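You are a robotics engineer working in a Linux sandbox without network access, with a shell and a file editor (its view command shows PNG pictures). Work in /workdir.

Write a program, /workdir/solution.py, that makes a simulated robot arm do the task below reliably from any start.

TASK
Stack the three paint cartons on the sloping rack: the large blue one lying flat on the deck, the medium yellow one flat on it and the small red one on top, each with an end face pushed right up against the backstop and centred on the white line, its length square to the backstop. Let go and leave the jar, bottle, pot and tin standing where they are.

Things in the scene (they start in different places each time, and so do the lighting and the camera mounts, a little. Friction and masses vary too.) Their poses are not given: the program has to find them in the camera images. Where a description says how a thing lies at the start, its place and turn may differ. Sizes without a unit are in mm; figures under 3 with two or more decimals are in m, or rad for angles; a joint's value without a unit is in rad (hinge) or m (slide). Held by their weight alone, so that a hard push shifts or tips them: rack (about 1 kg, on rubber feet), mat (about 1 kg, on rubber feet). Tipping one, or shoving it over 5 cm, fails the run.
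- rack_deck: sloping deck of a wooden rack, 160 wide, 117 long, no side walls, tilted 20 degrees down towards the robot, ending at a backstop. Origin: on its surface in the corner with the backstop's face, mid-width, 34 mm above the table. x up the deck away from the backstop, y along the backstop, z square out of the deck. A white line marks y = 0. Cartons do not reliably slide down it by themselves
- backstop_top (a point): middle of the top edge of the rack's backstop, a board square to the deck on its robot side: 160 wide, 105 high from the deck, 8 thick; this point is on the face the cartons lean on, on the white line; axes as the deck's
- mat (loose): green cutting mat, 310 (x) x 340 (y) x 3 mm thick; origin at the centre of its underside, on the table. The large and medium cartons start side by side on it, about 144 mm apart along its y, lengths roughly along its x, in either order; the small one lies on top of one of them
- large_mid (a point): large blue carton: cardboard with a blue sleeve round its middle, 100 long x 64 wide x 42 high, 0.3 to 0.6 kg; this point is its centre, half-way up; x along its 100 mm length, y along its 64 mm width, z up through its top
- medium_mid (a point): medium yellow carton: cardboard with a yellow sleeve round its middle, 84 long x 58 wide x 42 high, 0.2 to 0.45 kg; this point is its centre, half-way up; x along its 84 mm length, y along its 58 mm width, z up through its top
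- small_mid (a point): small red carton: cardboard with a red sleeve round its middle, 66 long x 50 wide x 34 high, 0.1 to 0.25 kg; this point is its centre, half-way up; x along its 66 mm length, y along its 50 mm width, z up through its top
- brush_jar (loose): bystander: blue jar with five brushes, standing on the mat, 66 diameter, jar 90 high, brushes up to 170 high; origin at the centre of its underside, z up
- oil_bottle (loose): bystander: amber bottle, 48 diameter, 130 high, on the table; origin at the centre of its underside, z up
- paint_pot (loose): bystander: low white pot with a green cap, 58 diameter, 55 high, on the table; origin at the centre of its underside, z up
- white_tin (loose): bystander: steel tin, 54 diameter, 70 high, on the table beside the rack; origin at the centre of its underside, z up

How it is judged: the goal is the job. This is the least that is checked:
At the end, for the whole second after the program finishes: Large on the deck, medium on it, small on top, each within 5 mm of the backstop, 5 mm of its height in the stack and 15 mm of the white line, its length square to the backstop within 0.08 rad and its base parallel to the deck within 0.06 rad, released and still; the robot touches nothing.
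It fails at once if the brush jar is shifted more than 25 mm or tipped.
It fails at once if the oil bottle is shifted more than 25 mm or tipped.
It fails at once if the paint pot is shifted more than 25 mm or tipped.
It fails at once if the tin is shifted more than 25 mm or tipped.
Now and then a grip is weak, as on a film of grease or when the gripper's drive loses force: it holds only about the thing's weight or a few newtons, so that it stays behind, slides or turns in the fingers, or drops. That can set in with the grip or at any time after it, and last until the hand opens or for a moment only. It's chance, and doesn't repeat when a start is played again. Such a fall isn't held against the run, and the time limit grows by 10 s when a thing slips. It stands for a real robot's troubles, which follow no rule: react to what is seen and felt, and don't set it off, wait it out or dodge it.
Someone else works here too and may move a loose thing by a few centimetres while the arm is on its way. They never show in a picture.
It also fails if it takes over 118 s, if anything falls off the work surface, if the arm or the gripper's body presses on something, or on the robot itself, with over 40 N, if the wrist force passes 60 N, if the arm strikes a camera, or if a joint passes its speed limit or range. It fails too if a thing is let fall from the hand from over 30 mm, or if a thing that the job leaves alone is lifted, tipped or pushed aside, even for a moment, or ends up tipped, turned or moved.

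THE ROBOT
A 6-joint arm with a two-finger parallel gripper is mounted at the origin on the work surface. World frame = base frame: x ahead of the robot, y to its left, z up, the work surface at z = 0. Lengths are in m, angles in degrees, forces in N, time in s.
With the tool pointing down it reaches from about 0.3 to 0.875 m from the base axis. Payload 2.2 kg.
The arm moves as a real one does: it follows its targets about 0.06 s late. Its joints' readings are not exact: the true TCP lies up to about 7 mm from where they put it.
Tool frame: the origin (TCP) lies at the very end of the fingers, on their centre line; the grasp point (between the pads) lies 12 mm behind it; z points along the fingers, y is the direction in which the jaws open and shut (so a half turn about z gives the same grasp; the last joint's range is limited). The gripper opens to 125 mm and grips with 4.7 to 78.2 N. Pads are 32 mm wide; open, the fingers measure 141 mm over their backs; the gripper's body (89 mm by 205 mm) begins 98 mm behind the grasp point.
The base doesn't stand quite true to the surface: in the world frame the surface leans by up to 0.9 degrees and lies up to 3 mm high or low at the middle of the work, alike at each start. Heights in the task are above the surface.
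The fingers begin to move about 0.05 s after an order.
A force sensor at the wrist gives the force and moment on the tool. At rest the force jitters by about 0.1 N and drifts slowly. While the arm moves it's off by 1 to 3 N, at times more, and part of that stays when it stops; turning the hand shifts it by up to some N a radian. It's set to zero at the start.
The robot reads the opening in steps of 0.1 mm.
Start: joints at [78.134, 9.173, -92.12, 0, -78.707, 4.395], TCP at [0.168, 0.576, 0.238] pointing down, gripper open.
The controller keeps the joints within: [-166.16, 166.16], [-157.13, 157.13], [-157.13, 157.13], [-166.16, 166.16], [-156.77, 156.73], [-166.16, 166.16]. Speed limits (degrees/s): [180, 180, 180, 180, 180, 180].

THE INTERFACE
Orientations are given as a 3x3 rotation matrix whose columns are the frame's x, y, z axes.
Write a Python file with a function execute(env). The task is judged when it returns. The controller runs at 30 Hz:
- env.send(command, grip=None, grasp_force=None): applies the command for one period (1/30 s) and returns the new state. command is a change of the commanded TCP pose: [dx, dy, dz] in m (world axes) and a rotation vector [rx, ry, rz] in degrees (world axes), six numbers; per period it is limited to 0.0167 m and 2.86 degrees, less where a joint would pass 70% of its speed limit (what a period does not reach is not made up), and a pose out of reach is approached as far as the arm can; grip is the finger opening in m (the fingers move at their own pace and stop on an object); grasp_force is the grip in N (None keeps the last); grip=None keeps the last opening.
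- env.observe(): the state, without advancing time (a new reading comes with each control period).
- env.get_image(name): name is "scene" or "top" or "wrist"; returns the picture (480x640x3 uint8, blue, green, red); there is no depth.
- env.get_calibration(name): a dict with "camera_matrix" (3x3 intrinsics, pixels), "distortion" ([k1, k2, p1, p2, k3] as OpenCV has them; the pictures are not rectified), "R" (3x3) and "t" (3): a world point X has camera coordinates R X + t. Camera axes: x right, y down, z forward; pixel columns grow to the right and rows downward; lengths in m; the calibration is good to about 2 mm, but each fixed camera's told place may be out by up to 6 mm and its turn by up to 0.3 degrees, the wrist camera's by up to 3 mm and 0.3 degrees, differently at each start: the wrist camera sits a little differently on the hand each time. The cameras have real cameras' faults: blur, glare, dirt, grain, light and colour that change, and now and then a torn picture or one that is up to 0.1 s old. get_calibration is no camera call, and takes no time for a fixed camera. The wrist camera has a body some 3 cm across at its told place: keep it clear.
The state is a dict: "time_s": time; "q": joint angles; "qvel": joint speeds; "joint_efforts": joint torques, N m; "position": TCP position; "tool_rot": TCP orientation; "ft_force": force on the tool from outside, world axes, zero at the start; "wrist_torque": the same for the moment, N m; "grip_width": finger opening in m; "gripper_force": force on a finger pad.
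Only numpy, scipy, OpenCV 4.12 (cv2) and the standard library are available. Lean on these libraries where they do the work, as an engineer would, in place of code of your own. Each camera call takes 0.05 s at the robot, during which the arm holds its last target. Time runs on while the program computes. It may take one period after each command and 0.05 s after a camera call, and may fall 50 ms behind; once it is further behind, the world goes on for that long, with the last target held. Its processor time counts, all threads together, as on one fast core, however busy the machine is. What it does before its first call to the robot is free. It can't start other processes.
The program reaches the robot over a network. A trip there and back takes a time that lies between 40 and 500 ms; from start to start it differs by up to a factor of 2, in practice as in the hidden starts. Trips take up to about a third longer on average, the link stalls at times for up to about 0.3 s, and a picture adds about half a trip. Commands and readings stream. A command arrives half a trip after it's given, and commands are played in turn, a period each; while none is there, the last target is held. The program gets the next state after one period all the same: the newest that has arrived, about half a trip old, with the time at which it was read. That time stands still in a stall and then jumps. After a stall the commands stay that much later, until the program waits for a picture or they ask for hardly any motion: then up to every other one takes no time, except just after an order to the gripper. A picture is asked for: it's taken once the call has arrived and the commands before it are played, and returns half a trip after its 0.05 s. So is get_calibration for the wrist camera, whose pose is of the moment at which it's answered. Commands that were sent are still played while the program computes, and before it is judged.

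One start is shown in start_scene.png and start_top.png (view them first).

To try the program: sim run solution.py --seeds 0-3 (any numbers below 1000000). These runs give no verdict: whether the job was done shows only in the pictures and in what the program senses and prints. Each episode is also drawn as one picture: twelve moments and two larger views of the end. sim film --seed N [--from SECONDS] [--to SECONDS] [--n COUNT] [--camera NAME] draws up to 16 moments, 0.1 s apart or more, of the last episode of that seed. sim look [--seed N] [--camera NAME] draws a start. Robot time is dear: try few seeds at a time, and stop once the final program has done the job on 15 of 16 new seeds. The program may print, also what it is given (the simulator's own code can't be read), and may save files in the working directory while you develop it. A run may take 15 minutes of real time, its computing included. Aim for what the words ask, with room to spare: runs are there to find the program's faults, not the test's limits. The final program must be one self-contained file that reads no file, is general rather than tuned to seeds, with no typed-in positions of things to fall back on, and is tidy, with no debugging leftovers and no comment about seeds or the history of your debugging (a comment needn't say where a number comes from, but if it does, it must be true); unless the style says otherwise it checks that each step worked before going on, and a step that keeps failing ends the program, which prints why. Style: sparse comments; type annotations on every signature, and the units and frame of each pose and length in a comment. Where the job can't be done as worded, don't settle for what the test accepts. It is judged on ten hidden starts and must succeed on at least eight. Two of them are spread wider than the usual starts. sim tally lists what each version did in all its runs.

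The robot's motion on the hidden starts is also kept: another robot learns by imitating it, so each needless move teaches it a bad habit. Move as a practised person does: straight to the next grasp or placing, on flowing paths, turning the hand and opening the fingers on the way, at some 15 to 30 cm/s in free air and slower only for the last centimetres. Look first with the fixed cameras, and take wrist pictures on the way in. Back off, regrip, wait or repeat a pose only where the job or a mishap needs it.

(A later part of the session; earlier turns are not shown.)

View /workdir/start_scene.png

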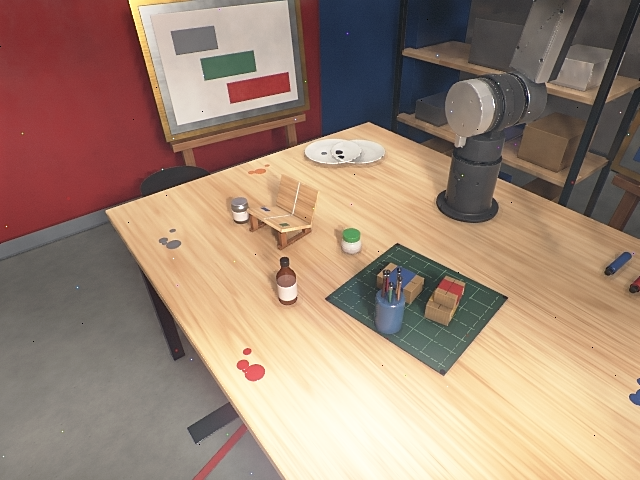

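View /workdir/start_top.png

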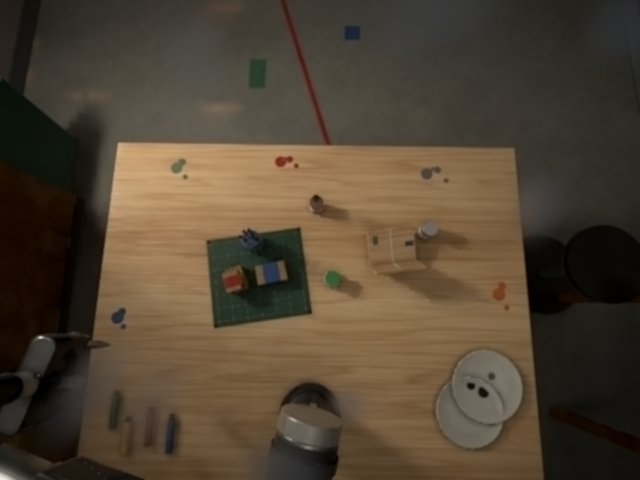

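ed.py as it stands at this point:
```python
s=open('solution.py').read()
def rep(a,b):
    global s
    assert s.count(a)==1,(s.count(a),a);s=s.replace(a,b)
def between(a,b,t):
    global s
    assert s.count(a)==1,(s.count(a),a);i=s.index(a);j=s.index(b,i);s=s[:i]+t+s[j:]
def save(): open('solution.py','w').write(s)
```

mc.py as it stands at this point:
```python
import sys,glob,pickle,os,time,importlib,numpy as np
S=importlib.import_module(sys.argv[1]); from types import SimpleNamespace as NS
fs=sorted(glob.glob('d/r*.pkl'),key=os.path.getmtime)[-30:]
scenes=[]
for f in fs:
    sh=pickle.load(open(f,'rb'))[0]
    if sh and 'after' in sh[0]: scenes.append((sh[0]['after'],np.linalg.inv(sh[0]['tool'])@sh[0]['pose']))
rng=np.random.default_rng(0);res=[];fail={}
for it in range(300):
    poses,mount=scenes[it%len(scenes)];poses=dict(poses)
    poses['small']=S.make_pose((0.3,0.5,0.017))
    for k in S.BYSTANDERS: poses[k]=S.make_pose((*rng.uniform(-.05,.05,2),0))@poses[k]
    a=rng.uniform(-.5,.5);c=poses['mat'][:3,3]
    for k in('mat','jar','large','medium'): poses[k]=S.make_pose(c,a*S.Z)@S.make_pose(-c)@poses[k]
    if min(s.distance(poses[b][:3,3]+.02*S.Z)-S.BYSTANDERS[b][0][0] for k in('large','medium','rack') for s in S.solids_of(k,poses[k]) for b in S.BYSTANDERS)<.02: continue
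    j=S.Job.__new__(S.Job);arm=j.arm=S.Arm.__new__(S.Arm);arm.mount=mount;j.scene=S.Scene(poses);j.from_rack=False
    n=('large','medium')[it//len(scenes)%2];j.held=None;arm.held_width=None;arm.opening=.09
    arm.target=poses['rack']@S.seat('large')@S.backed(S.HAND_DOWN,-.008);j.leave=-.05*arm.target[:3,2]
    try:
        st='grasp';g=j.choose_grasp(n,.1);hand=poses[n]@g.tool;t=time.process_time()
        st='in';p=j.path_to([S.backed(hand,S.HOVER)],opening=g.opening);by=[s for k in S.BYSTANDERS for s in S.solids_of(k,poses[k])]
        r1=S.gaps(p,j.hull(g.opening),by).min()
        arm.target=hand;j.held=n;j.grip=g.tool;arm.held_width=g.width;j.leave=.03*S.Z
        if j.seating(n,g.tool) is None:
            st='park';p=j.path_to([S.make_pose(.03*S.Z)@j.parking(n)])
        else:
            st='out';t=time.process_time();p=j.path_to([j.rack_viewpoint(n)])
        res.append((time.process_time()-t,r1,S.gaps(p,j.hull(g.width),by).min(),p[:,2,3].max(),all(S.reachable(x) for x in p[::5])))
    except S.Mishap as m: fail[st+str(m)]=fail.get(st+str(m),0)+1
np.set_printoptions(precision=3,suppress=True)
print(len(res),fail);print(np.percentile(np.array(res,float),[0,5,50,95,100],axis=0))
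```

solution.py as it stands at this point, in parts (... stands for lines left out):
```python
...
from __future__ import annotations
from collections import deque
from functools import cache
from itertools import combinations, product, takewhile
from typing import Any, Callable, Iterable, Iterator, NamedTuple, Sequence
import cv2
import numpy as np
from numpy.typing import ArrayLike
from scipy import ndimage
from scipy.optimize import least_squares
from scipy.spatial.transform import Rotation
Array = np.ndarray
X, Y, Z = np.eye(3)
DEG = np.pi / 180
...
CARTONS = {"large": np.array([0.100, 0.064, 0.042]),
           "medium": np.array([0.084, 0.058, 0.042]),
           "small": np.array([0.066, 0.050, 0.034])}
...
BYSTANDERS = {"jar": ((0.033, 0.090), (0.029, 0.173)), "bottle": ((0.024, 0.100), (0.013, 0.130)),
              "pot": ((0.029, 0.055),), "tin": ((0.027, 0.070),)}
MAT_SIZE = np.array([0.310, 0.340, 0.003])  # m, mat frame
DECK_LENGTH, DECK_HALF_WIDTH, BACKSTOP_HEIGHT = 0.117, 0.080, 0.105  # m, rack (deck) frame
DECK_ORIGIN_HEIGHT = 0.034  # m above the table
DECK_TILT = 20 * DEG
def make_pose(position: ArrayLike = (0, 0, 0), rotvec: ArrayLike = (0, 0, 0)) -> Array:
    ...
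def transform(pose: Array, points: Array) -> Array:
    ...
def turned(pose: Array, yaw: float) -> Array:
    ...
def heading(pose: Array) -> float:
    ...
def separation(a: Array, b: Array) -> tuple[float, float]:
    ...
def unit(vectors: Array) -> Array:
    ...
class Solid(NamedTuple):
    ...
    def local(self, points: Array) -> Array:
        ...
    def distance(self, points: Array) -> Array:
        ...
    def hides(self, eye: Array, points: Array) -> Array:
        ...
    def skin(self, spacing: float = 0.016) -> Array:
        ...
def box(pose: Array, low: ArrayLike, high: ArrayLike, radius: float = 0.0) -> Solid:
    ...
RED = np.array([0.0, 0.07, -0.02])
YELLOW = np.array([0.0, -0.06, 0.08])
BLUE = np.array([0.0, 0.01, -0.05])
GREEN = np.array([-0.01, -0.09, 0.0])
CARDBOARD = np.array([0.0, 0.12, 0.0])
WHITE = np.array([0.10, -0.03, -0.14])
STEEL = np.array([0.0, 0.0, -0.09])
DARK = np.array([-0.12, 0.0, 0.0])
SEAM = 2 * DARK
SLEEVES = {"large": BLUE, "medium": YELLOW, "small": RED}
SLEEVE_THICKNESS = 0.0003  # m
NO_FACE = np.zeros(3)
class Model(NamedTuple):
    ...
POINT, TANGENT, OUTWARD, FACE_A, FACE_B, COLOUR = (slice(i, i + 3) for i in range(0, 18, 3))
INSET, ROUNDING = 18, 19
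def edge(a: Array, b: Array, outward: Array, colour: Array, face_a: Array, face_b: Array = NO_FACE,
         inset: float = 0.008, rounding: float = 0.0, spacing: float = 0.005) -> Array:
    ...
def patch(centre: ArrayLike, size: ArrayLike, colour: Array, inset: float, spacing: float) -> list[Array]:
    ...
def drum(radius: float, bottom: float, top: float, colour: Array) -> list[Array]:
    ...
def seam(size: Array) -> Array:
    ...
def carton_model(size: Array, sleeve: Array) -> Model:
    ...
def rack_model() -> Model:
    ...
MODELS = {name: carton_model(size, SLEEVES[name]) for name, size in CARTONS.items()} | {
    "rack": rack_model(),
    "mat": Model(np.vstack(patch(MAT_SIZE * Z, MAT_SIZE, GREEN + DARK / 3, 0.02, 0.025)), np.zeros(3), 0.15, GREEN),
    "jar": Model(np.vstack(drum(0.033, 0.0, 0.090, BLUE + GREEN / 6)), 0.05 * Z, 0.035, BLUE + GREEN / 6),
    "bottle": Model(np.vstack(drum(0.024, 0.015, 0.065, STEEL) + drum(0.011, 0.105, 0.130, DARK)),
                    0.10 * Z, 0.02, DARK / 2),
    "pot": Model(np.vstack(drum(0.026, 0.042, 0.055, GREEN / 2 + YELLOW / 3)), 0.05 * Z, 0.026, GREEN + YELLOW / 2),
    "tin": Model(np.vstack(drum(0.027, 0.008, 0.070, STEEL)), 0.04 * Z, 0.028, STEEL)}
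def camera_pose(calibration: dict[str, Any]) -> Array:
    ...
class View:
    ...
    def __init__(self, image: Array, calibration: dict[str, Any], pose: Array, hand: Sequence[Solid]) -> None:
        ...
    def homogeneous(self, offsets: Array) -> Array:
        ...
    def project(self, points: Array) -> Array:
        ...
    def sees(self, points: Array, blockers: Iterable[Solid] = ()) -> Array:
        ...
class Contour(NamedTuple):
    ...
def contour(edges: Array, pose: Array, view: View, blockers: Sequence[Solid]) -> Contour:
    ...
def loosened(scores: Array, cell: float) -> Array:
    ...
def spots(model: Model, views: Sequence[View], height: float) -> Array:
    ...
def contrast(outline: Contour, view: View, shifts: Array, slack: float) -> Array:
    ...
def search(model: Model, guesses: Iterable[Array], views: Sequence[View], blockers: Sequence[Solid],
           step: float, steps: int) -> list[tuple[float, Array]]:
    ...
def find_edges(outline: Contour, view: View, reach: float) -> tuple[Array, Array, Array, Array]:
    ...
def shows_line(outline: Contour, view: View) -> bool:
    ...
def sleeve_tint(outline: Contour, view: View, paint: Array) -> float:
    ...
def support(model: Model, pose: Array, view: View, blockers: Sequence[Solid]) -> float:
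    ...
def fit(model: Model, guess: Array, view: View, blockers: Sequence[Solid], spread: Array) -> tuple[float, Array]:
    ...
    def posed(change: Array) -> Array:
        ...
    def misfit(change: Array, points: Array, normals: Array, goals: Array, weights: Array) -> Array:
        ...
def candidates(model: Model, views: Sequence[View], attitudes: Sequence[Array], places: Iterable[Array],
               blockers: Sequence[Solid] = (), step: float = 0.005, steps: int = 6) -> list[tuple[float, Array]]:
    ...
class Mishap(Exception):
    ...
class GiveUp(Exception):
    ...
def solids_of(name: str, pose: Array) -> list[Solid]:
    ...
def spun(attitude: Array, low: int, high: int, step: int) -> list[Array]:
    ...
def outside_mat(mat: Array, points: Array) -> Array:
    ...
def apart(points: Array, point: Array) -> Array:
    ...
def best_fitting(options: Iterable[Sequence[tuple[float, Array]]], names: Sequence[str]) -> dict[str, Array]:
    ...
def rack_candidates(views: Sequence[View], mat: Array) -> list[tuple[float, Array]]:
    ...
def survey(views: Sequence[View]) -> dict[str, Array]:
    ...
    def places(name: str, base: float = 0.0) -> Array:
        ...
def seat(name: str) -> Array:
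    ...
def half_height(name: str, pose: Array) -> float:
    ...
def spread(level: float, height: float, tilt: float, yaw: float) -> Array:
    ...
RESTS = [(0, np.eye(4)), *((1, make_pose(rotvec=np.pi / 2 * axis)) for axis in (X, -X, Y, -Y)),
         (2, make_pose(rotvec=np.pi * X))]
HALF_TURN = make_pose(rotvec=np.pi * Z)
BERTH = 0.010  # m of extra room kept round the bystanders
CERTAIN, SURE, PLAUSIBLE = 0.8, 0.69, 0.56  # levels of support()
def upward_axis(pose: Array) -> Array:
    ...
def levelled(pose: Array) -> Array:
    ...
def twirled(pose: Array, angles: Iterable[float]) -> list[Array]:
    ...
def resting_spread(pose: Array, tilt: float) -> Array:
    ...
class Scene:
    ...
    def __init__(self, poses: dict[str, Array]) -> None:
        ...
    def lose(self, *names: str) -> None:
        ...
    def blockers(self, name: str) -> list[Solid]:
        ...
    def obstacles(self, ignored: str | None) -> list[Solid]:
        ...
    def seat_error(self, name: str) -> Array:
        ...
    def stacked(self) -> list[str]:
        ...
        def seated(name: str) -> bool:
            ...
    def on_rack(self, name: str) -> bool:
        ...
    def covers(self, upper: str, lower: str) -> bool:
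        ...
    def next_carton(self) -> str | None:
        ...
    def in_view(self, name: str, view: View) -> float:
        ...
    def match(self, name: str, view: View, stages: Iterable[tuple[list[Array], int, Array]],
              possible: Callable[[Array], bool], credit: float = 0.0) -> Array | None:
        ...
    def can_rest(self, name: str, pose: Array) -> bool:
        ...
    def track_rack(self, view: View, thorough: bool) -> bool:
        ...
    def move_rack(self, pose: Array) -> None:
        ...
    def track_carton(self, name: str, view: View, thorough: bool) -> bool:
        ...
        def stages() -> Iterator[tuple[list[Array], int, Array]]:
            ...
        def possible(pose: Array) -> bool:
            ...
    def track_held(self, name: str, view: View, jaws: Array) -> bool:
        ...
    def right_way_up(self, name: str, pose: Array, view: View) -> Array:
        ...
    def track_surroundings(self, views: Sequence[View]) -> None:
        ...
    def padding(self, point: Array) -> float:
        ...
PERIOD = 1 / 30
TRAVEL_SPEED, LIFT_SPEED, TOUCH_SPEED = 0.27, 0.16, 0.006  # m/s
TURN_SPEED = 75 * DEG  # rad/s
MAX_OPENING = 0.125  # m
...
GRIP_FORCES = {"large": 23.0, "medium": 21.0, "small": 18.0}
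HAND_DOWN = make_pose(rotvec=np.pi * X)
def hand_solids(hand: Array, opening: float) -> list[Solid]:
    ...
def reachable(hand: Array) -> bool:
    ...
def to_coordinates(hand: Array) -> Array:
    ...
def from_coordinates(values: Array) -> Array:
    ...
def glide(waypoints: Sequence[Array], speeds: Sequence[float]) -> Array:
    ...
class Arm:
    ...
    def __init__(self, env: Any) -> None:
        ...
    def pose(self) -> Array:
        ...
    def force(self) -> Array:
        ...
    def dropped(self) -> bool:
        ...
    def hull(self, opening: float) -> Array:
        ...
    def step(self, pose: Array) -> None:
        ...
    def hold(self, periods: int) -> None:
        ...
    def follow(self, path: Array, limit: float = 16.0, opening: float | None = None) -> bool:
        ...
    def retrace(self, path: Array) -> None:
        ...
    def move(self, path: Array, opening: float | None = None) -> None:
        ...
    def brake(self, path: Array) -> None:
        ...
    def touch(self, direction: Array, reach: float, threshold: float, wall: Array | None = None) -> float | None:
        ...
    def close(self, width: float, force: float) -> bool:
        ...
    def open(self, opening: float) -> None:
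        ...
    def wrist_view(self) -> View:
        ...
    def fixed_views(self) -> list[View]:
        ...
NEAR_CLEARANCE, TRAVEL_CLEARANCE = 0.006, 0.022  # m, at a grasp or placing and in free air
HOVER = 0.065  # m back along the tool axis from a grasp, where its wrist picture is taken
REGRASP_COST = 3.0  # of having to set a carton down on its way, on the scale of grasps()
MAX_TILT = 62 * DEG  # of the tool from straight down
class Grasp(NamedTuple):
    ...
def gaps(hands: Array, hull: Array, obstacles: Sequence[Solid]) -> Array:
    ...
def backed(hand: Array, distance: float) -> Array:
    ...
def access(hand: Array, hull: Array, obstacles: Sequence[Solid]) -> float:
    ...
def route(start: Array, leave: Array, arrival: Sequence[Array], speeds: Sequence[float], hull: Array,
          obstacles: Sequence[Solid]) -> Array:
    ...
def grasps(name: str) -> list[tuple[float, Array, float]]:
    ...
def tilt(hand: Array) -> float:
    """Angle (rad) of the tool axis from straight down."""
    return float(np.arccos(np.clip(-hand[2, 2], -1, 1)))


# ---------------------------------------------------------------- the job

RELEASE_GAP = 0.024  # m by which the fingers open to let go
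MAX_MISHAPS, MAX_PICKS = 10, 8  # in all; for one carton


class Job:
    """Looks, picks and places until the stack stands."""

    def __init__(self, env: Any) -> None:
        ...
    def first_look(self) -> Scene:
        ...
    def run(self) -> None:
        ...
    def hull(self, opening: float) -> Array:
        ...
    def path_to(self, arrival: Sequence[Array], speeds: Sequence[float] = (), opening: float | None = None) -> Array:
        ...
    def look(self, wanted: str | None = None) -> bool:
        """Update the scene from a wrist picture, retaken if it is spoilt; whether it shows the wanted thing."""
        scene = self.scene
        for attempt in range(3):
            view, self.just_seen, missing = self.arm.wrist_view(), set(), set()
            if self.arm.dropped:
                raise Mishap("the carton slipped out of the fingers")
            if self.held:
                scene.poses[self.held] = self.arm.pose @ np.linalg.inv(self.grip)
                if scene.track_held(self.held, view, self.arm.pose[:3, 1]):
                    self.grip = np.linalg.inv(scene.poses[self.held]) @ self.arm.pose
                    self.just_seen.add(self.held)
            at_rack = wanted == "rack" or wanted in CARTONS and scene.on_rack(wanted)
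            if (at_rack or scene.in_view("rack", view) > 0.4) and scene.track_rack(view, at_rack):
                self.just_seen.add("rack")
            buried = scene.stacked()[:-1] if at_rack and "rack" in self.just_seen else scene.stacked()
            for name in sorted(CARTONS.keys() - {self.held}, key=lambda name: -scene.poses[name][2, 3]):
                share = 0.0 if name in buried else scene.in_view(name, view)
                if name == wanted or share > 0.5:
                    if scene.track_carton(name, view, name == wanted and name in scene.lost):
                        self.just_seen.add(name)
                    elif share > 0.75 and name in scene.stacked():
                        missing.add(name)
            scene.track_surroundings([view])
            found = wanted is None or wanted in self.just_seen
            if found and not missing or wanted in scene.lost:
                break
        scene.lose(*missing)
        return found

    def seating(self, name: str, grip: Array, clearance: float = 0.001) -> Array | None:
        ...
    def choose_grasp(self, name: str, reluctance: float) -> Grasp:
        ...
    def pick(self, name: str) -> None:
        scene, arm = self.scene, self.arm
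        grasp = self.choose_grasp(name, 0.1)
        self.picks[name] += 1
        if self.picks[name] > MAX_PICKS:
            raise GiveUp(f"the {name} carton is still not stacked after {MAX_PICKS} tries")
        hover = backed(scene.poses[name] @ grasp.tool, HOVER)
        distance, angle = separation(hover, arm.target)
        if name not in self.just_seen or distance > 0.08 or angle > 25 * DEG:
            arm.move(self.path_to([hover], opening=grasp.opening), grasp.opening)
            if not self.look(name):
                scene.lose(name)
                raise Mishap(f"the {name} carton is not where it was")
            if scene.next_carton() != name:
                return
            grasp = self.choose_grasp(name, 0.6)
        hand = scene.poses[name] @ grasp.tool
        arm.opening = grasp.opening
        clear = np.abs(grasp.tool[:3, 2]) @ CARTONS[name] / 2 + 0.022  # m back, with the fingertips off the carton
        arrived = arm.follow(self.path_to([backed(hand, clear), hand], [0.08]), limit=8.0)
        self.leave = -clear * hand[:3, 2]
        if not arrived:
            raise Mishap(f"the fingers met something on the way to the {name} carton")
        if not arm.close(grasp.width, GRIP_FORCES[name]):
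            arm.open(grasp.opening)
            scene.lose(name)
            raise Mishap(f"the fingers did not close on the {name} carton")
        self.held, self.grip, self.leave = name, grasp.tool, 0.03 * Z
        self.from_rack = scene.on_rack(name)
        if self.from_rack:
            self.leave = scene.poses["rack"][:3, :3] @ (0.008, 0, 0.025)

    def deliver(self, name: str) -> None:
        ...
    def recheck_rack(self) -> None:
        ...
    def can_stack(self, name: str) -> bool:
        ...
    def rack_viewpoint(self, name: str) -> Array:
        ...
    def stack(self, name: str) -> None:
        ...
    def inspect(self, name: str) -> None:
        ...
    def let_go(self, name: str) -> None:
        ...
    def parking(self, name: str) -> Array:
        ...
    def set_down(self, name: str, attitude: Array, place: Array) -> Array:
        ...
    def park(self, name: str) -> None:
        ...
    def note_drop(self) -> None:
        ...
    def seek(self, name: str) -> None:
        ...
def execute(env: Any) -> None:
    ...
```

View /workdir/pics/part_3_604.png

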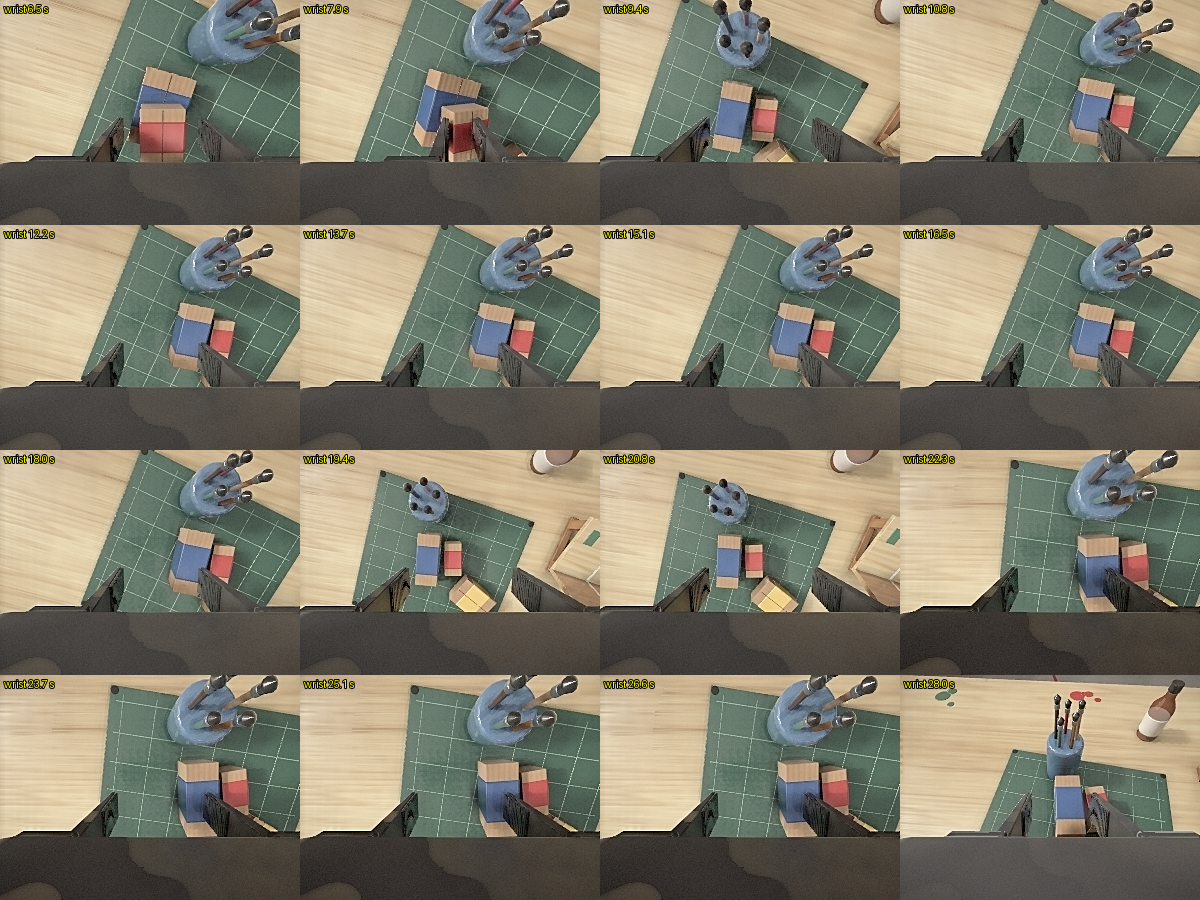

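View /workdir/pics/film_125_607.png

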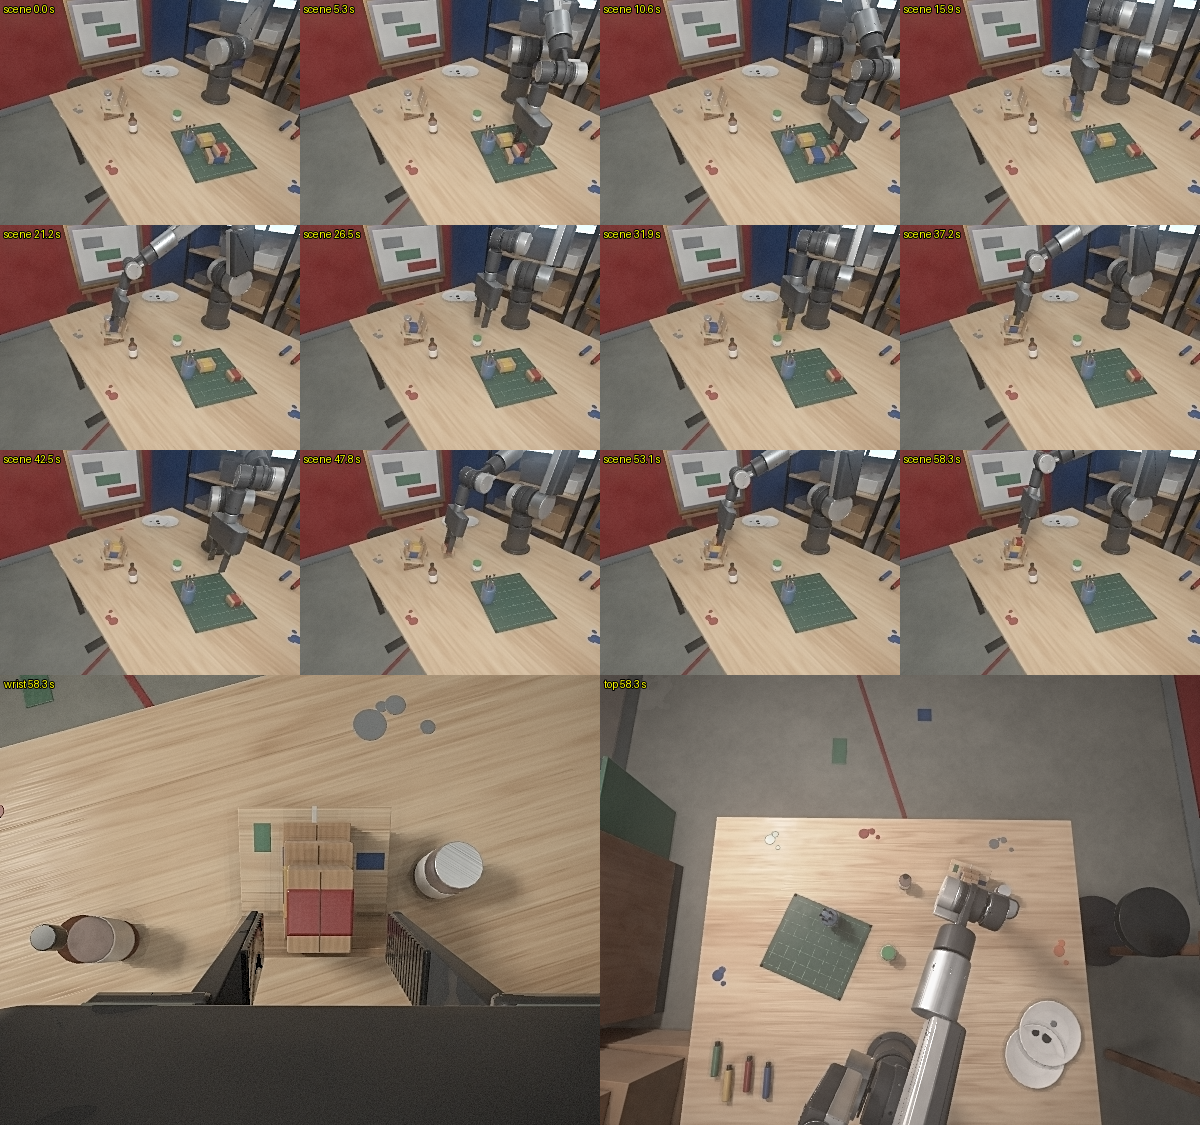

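```bash
cd /workdir && sim film --seed 604 --from 7.2 --to 9.4 --n 16 --camera wrist; sim film --seed 604 --from 7.2 --to 9.4 --n 12 --camera scene
```

```text
picture: /workdir/pics/part_4_604.png
picture: /workdir/pics/part_5_604.png
```

View /workdir/pics/part_4_604.png

View /workdir/pics/part_5_604.png

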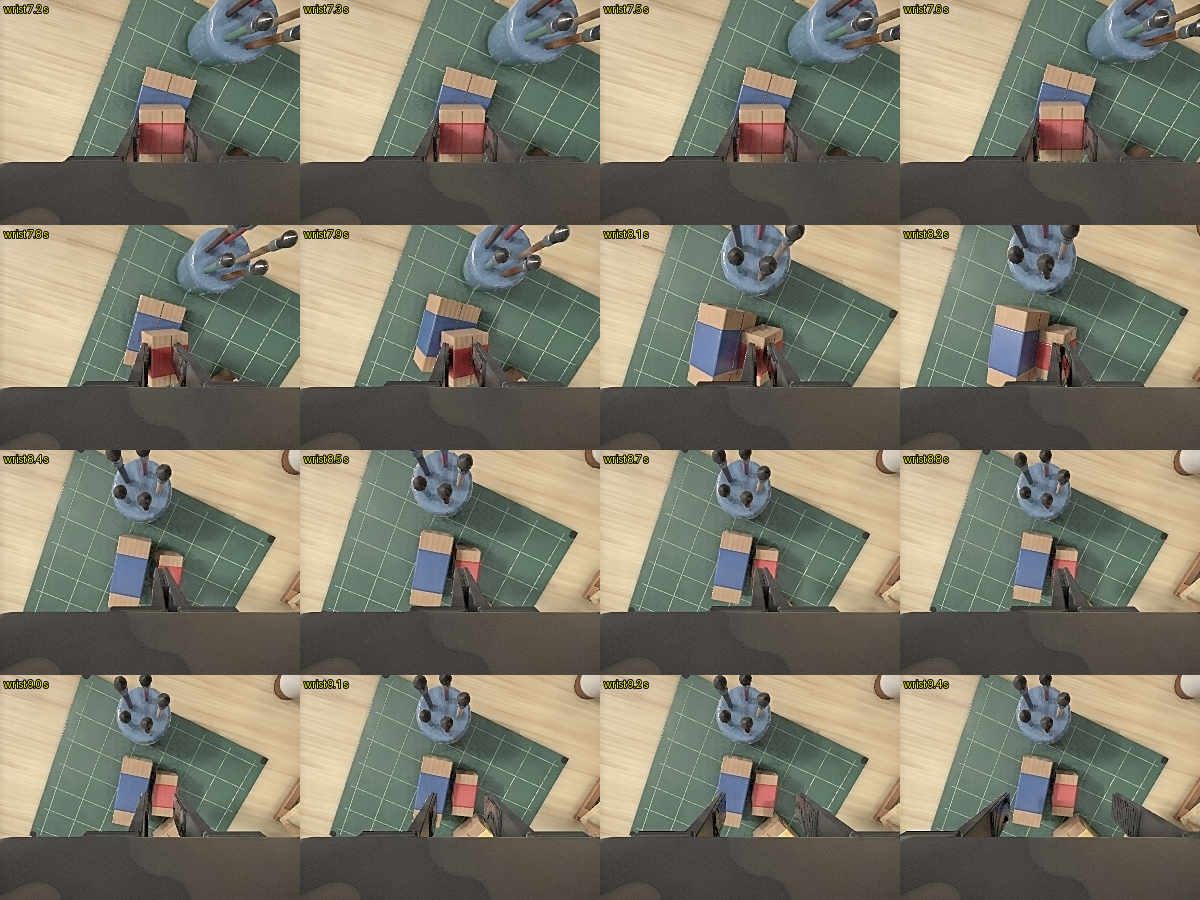

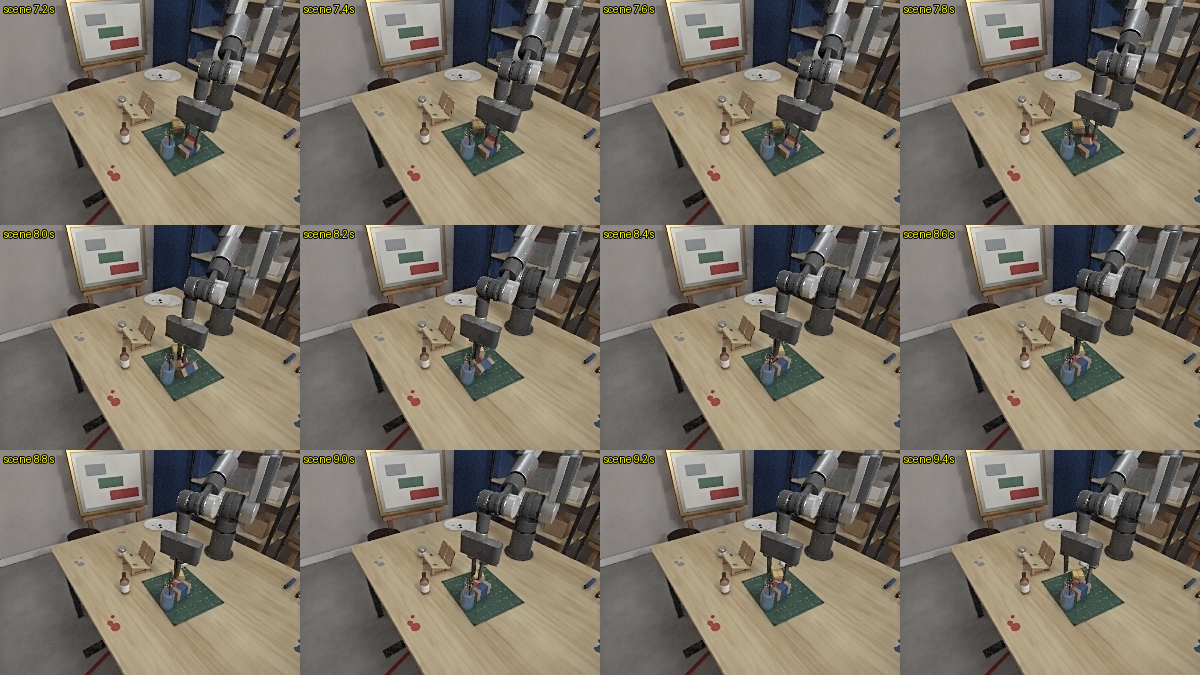

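```bash
cd /workdir && python3 - <<'E'
from ed import *
rep("name, grasp.tool, 0.03 * Z","name, grasp.tool, LIFT * Z")
rep("RELEASE_GAP = 0.024","LIFT = 0.050  # m straight up from a grasp, so that the fingertips clear a carton that stays behind\nRELEASE_GAP = 0.024")
save()
E
sed -i 's/j.leave=.03\*S.Z/j.leave=.05*S.Z/' mc.py; python3 mc.py solution
python3 - <<'E'
import solution as S,numpy as np,ast,re
a=S.make_pose((.5,0,.05))@S.HAND_DOWN
for L in(.03,.05):
    p=S.glide([a,S.make_pose(L*S.Z)@a,S.make_pose((0,.1,-.012))@a],[.16,.27]);print(((p[4:16,1:3,3]-a[1:3,3])*1e3).round().T)
s=open('solution.py').read();t=ast.parse(s)
print('long',[i for i,l in enumerate(s.splitlines()) if len(l)>120])
for n in ast.walk(t):
    if isinstance(n,ast.FunctionDef):
        if n.returns is None or any(x.annotation is None and x.arg!='self' for x in n.args.args): print('ann',n.name)
names={n.name for n in ast.walk(t) if isinstance(n,(ast.FunctionDef,ast.ClassDef))}|{n.id for n in ast.walk(t) if isinstance(n,ast.Name) and isinstance(n.ctx,ast.Store)}|{n.attr for n in ast.walk(t) if isinstance(n,ast.Attribute) and isinstance(n.ctx,ast.Store)}|{x.asname or x.name for n in ast.walk(t) if isinstance(n,(ast.Import,ast.ImportFrom)) for x in n.names}
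print('unused',[n for n in names if len(re.findall(r'\b'+n+r'\b',s))<2]);print(re.findall('(?i)seed|debug|todo',s))
E
sim run solution.py --seeds 700 | tee f3.log
```

```text
153 {}
[[0.006 0.023 0.015 0.061 1.   ]
 [0.008 0.029 0.017 0.105 1.   ]
 [0.027 0.042 0.036 0.142 1.   ]
 [0.222 1.    0.076 0.209 1.   ]
 [0.477 1.    1.    0.228 1.   ]]
[[ 0.  0.  0.  0.  1.  2.  3.  6. 10. 15. 22. 29.]
 [ 2.  3.  5.  8. 12. 15. 18. 20. 21. 21. 20. 17.]]
[[ 0.  0.  0.  0.  0.  0.  0.  0.  1.  2.  4.  7.]
 [ 2.  3.  5.  9. 12. 17. 22. 26. 31. 35. 38. 39.]]
long []
unused ['attempt', 'execute', 'annotations']
[]
seed 700: ran (47.48 s, 2.57 s of it while the program computed)
  peaks (forces smoothed over 0.04 s; joint_speed as a share of its limit): {'wrist_N': 19.08, 'joint_speed': 0.39}
  printed:
    The small carton is seen -0.3 mm from the backstop, 2.3 mm off the line and -0.003 rad off square.
    The three cartons are stacked.
seed 700 drawn, picture: /workdir/pics/film_126_700.png
1 run
```

```bash
cd /workdir && sed -i 's/for attempt in range(3)/for _ in range(3)/' solution.py && md5sum solution.py && sim run solution.py --seeds 701-708 | tee f4.log | sed 's/(forces.*limit)//'
```

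```text
a5e376914d4cf4fd872f438450beda2f  solution.py
seed 701: ran (61.83 s, 2.09 s of it while the program computed)
  peaks : {'wrist_N': 24.98, 'joint_speed': 0.27}
  printed:
    At 46.1 s the carton slipped out of the fingers.
    The small carton is seen -1.1 mm from the backstop, -0.1 mm off the line and -0.003 rad off square.
    The three cartons are stacked.
seed 702: ran (61.16 s, 2.35 s of it while the program computed)
  peaks : {'wrist_N': 30.91, 'joint_speed': 0.42}
  printed:
    The small carton is seen -0.3 mm from the backstop, -0.2 mm off the line and -0.002 rad off square.
    The three cartons are stacked.
seed 703: ran (51.27 s, 2.42 s of it while the program computed)
  peaks : {'wrist_N': 21.63, 'joint_speed': 0.44}
  printed:
    The small carton is seen -0.8 mm from the backstop, 1.6 mm off the line and -0.009 rad off square.
    The three cartons are stacked.
seed 704: ran (54.93 s, 2.65 s of it while the program computed)
  peaks : {'wrist_N': 20.06, 'joint_speed': 0.42}
  printed:
    The large carton is seen -0.7 mm from the backstop, 2.0 mm off the line and 0.008 rad off square.
    The small carton is seen -0.7 mm from the backstop, 0.7 mm off the line and -0.001 rad off square.
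    The three cartons are stacked.
seed 705: ran (48.47 s, 1.99 s of it while the program computed)
  peaks : {'wrist_N': 23.6, 'joint_speed': 0.33}
  printed:
    The small carton is seen -0.0 mm from the backstop, -0.3 mm off the line and -0.002 rad off square.
    The three cartons are stacked.
seed 706: ran (51.6 s, 2.6 s of it while the program computed)
  peaks : {'wrist_N': 26.81, 'joint_speed': 0.34}
  printed:
    At 38.2 s the carton slipped out of the fingers.
    The small carton is seen -0.9 mm from the backstop, 0.2 mm off the line and -0.008 rad off square.
    The three cartons are stacked.
seed 707: ran (49.64 s, 2.1 s of it while the program computed)
  peaks : {'wrist_N': 22.86, 'joint_speed': 0.45}
  printed:
    The small carton is seen -0.5 mm from the backstop, -1.2 mm off the line and 0.007 rad off square.
    The three cartons are stacked.
seed 708: ran (47.03 s, 1.97 s of it while the program computed)
  peaks : {'wrist_N': 15.32, 'joint_speed': 0.5}
  printed:
    The small carton is seen -0.4 mm from the backstop, 0.5 mm off the line and 0.000 rad off square.
    The three cartons are stacked.
seed 701 drawn, picture: /workdir/pics/film_134_701.png
seed 702 drawn, picture: /workdir/pics/film_134_702.png
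seed 703 drawn, picture: /workdir/pics/film_134_703.png
seed 704 drawn, picture: /workdir/pics/film_134_704.png
seed 705 drawn, picture: /workdir/pics/film_134_705.png
seed 706 drawn, picture: /workdir/pics/film_134_706.png
seed 707 drawn, picture: /workdir/pics/film_134_707.png
seed 708 drawn, picture: /workdir/pics/film_134_708.png
8 run
```

```bash
cd /workdir && sim run solution.py --seeds 709-716 | tee f5.log | sed 's/(forces.*limit)//'
python3 - <<'E'
import cv2,glob,numpy as np
I=[cv2.imread(sorted(glob.glob(f'pics/film_*_{s}.png'))[-1]) for s in range(701,717)]
def grid(A,n): return np.vstack([np.hstack(A[i:i+n]) for i in range(0,len(A),n)])
def lab(a,s): a=a.copy();cv2.putText(a,str(s),(5,a.shape[0]-8),0,.6,(0,255,255),2);return a
cv2.imwrite('pics/E1.png',grid([lab(cv2.resize(i[770:1010,190:450],None,fx=1.4,fy=1.4),701+k) for k,i in enumerate(I)],4))
B=[lab(cv2.resize(np.hstack([i[50:210,50:280],i[500:660,950:1180]]),None,fx=1.7,fy=1.7),701+k) for k,i in enumerate(I)]
cv2.imwrite('pics/E2.png',grid(B[:8],2));cv2.imwrite('pics/E3.png',grid(B[8:],2))
E
```

```text
seed 709: ran (52.49 s, 2.06 s of it while the program computed)
  peaks : {'wrist_N': 20.21, 'joint_speed': 0.34}
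  printed:
    The small carton is seen -0.4 mm from the backstop, -1.5 mm off the line and 0.001 rad off square.
    The three cartons are stacked.
seed 710: ran (46.09 s, 1.86 s of it while the program computed)
  peaks : {'wrist_N': 22.46, 'joint_speed': 0.39}
  printed:
    The small carton is seen -0.7 mm from the backstop, -2.6 mm off the line and 0.004 rad off square.
    The three cartons are stacked.
seed 711: ran (55.41 s, 2.24 s of it while the program computed)
  peaks : {'wrist_N': 20.71, 'joint_speed': 0.53}
  printed:
    At 7.7 s the carton slipped out of the fingers.
    The small carton is seen -1.2 mm from the backstop, -1.7 mm off the line and -0.003 rad off square.
    The three cartons are stacked.
seed 712: ran (45.37 s, 2.25 s of it while the program computed)
  peaks : {'wrist_N': 23.63, 'joint_speed': 0.59}
  printed:
    The small carton is seen -0.1 mm from the backstop, 0.9 mm off the line and -0.004 rad off square.
    The three cartons are stacked.
seed 713: ran (63.55 s, 2.61 s of it while the program computed)
  peaks : {'wrist_N': 26.73, 'joint_speed': 0.53}
  printed:
    At 16.5 s the carton slipped out of the fingers.
    The small carton is seen -0.8 mm from the backstop, -1.5 mm off the line and 0.001 rad off square.
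    The three cartons are stacked.
seed 714: ran (52.48 s, 2.35 s of it while the program computed)
  peaks : {'wrist_N': 27.83, 'joint_speed': 0.31}
  printed:
    The small carton is seen 0.2 mm from the backstop, 2.2 mm off the line and -0.006 rad off square.
    The three cartons are stacked.
seed 715: ran (48.15 s, 2.5 s of it while the program computed)
  peaks : {'wrist_N': 21.82, 'joint_speed': 0.65}
  printed:
    The small carton is seen -0.3 mm from the backstop, 2.1 mm off the line and 0.002 rad off square.
    The three cartons are stacked.
seed 716: ran (50.88 s, 2.07 s of it while the program computed)
  peaks : {'wrist_N': 22.81, 'joint_speed': 0.25}
  printed:
    The small carton is seen 0.1 mm from the backstop, 0.5 mm off the line and 0.002 rad off square.
    The three cartons are stacked.
seed 709 drawn, picture: /workdir/pics/film_142_709.png
seed 710 drawn, picture: /workdir/pics/film_142_710.png
seed 711 drawn, picture: /workdir/pics/film_142_711.png
seed 712 drawn, picture: /workdir/pics/film_142_712.png
seed 713 drawn, picture: /workdir/pics/film_142_713.png
seed 714 drawn, picture: /workdir/pics/film_142_714.png
seed 715 drawn, picture: /workdir/pics/film_142_715.png
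seed 716 drawn, picture: /workdir/pics/film_142_716.png
8 run
```

View /workdir/pics/E1.png

View /workdir/pics/E2.png

View /workdir/pics/E3.png

```bash
cd /workdir && sim tally | tail -40; md5sum solution.py
```

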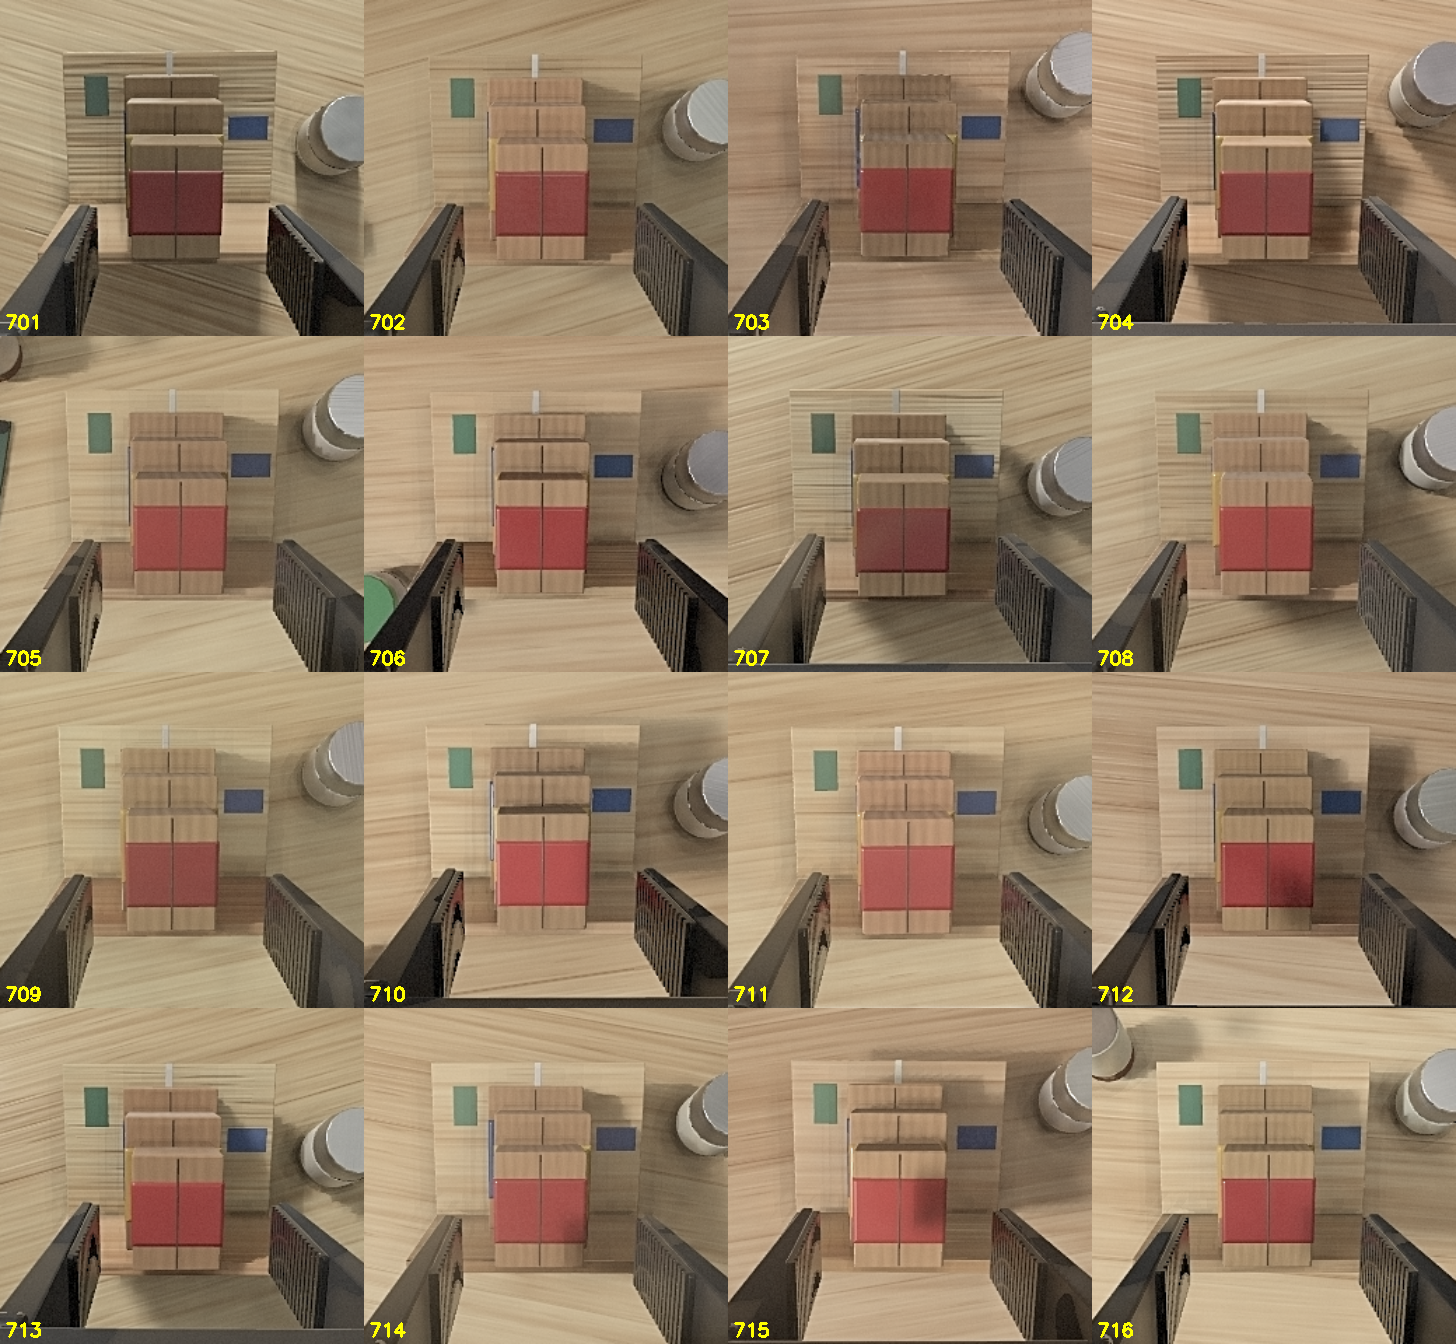

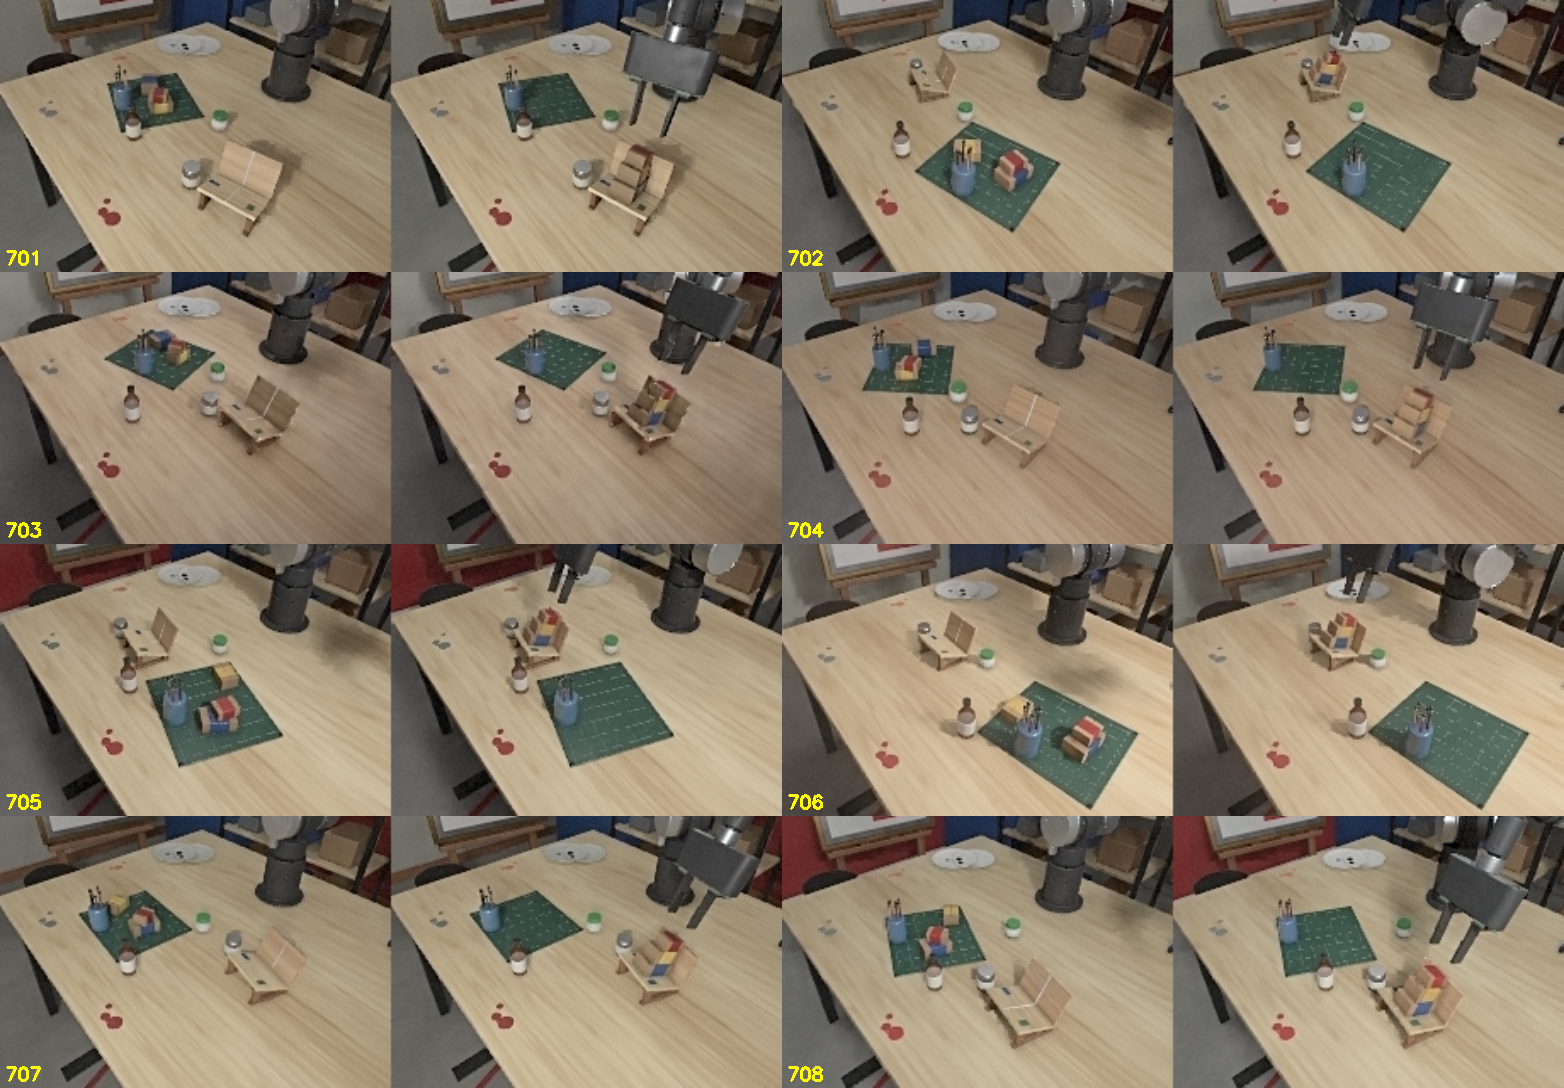

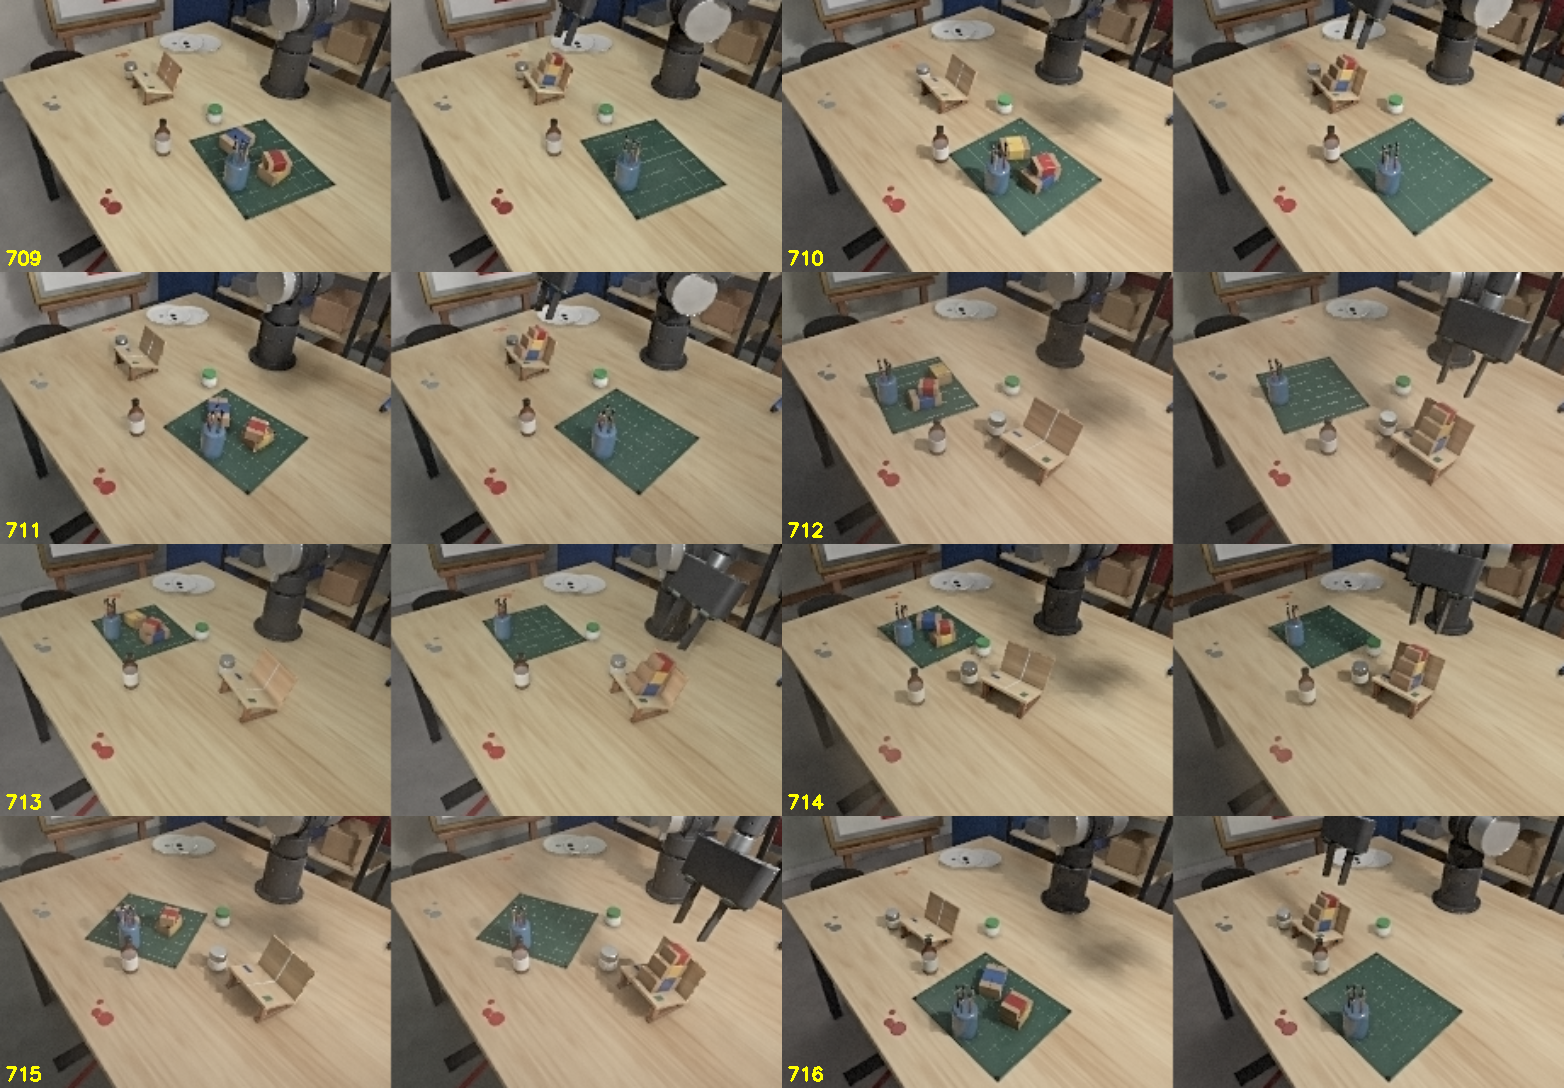

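```text
versions 1-11: 82 runs
version 12, dev.py: 10 runs, on seeds 115-124; peak wrist force 36 N, highest fall 0 mm, largest shift of a thing to be left alone 0 mm
version 13, dev.py: 3 runs, on seeds 116,125-126; peak wrist force 24 N, highest fall 0 mm, largest shift of a thing to be left alone 0 mm
version 14, dev.py: 5 runs, on seeds 102-103,127-129; peak wrist force 52 N, highest fall 76 mm, largest shift of a thing to be left alone 12 mm
version 15, dev.py: 1 runs, on seeds 103; peak wrist force 20 N, highest fall 37 mm, largest shift of a thing to be left alone 5 mm
version 16, solution.py: 8 runs, on seeds 500-507; peak wrist force 61 N, highest fall 0 mm, largest shift of a thing to be left alone 0 mm
version 17, dev.py: 4 runs, on seeds 130-132,504; peak wrist force 42 N, highest fall 28 mm, largest shift of a thing to be left alone 1 mm
version 18, dev.py: 2 runs, on seeds 131-132; peak wrist force 24 N, highest fall 13 mm, largest shift of a thing to be left alone 0 mm
version 19, dev.py: 1 runs, on seeds 132; peak wrist force 24 N, highest fall 0 mm, largest shift of a thing to be left alone 0 mm
version 20, solution.py: 8 runs, on seeds 600-607; peak wrist force 30 N, highest fall 1 mm, largest shift of a thing to be left alone 0 mm
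version 21, dev.py: 1 runs, on seeds 607; peak wrist force 16 N, highest fall 0 mm, largest shift of a thing to be left alone 0 mm
version 22, solution.py: 1 runs, on seeds 700; peak wrist force 19 N, highest fall 0 mm, largest shift of a thing to be left alone 0 mm
version 23, solution.py as it stands: 16 runs, on seeds 701-716; peak wrist force 31 N, highest fall 2 mm, largest shift of a thing to be left alone 0 mm
a5e376914d4cf4fd872f438450beda2f  solution.py
```

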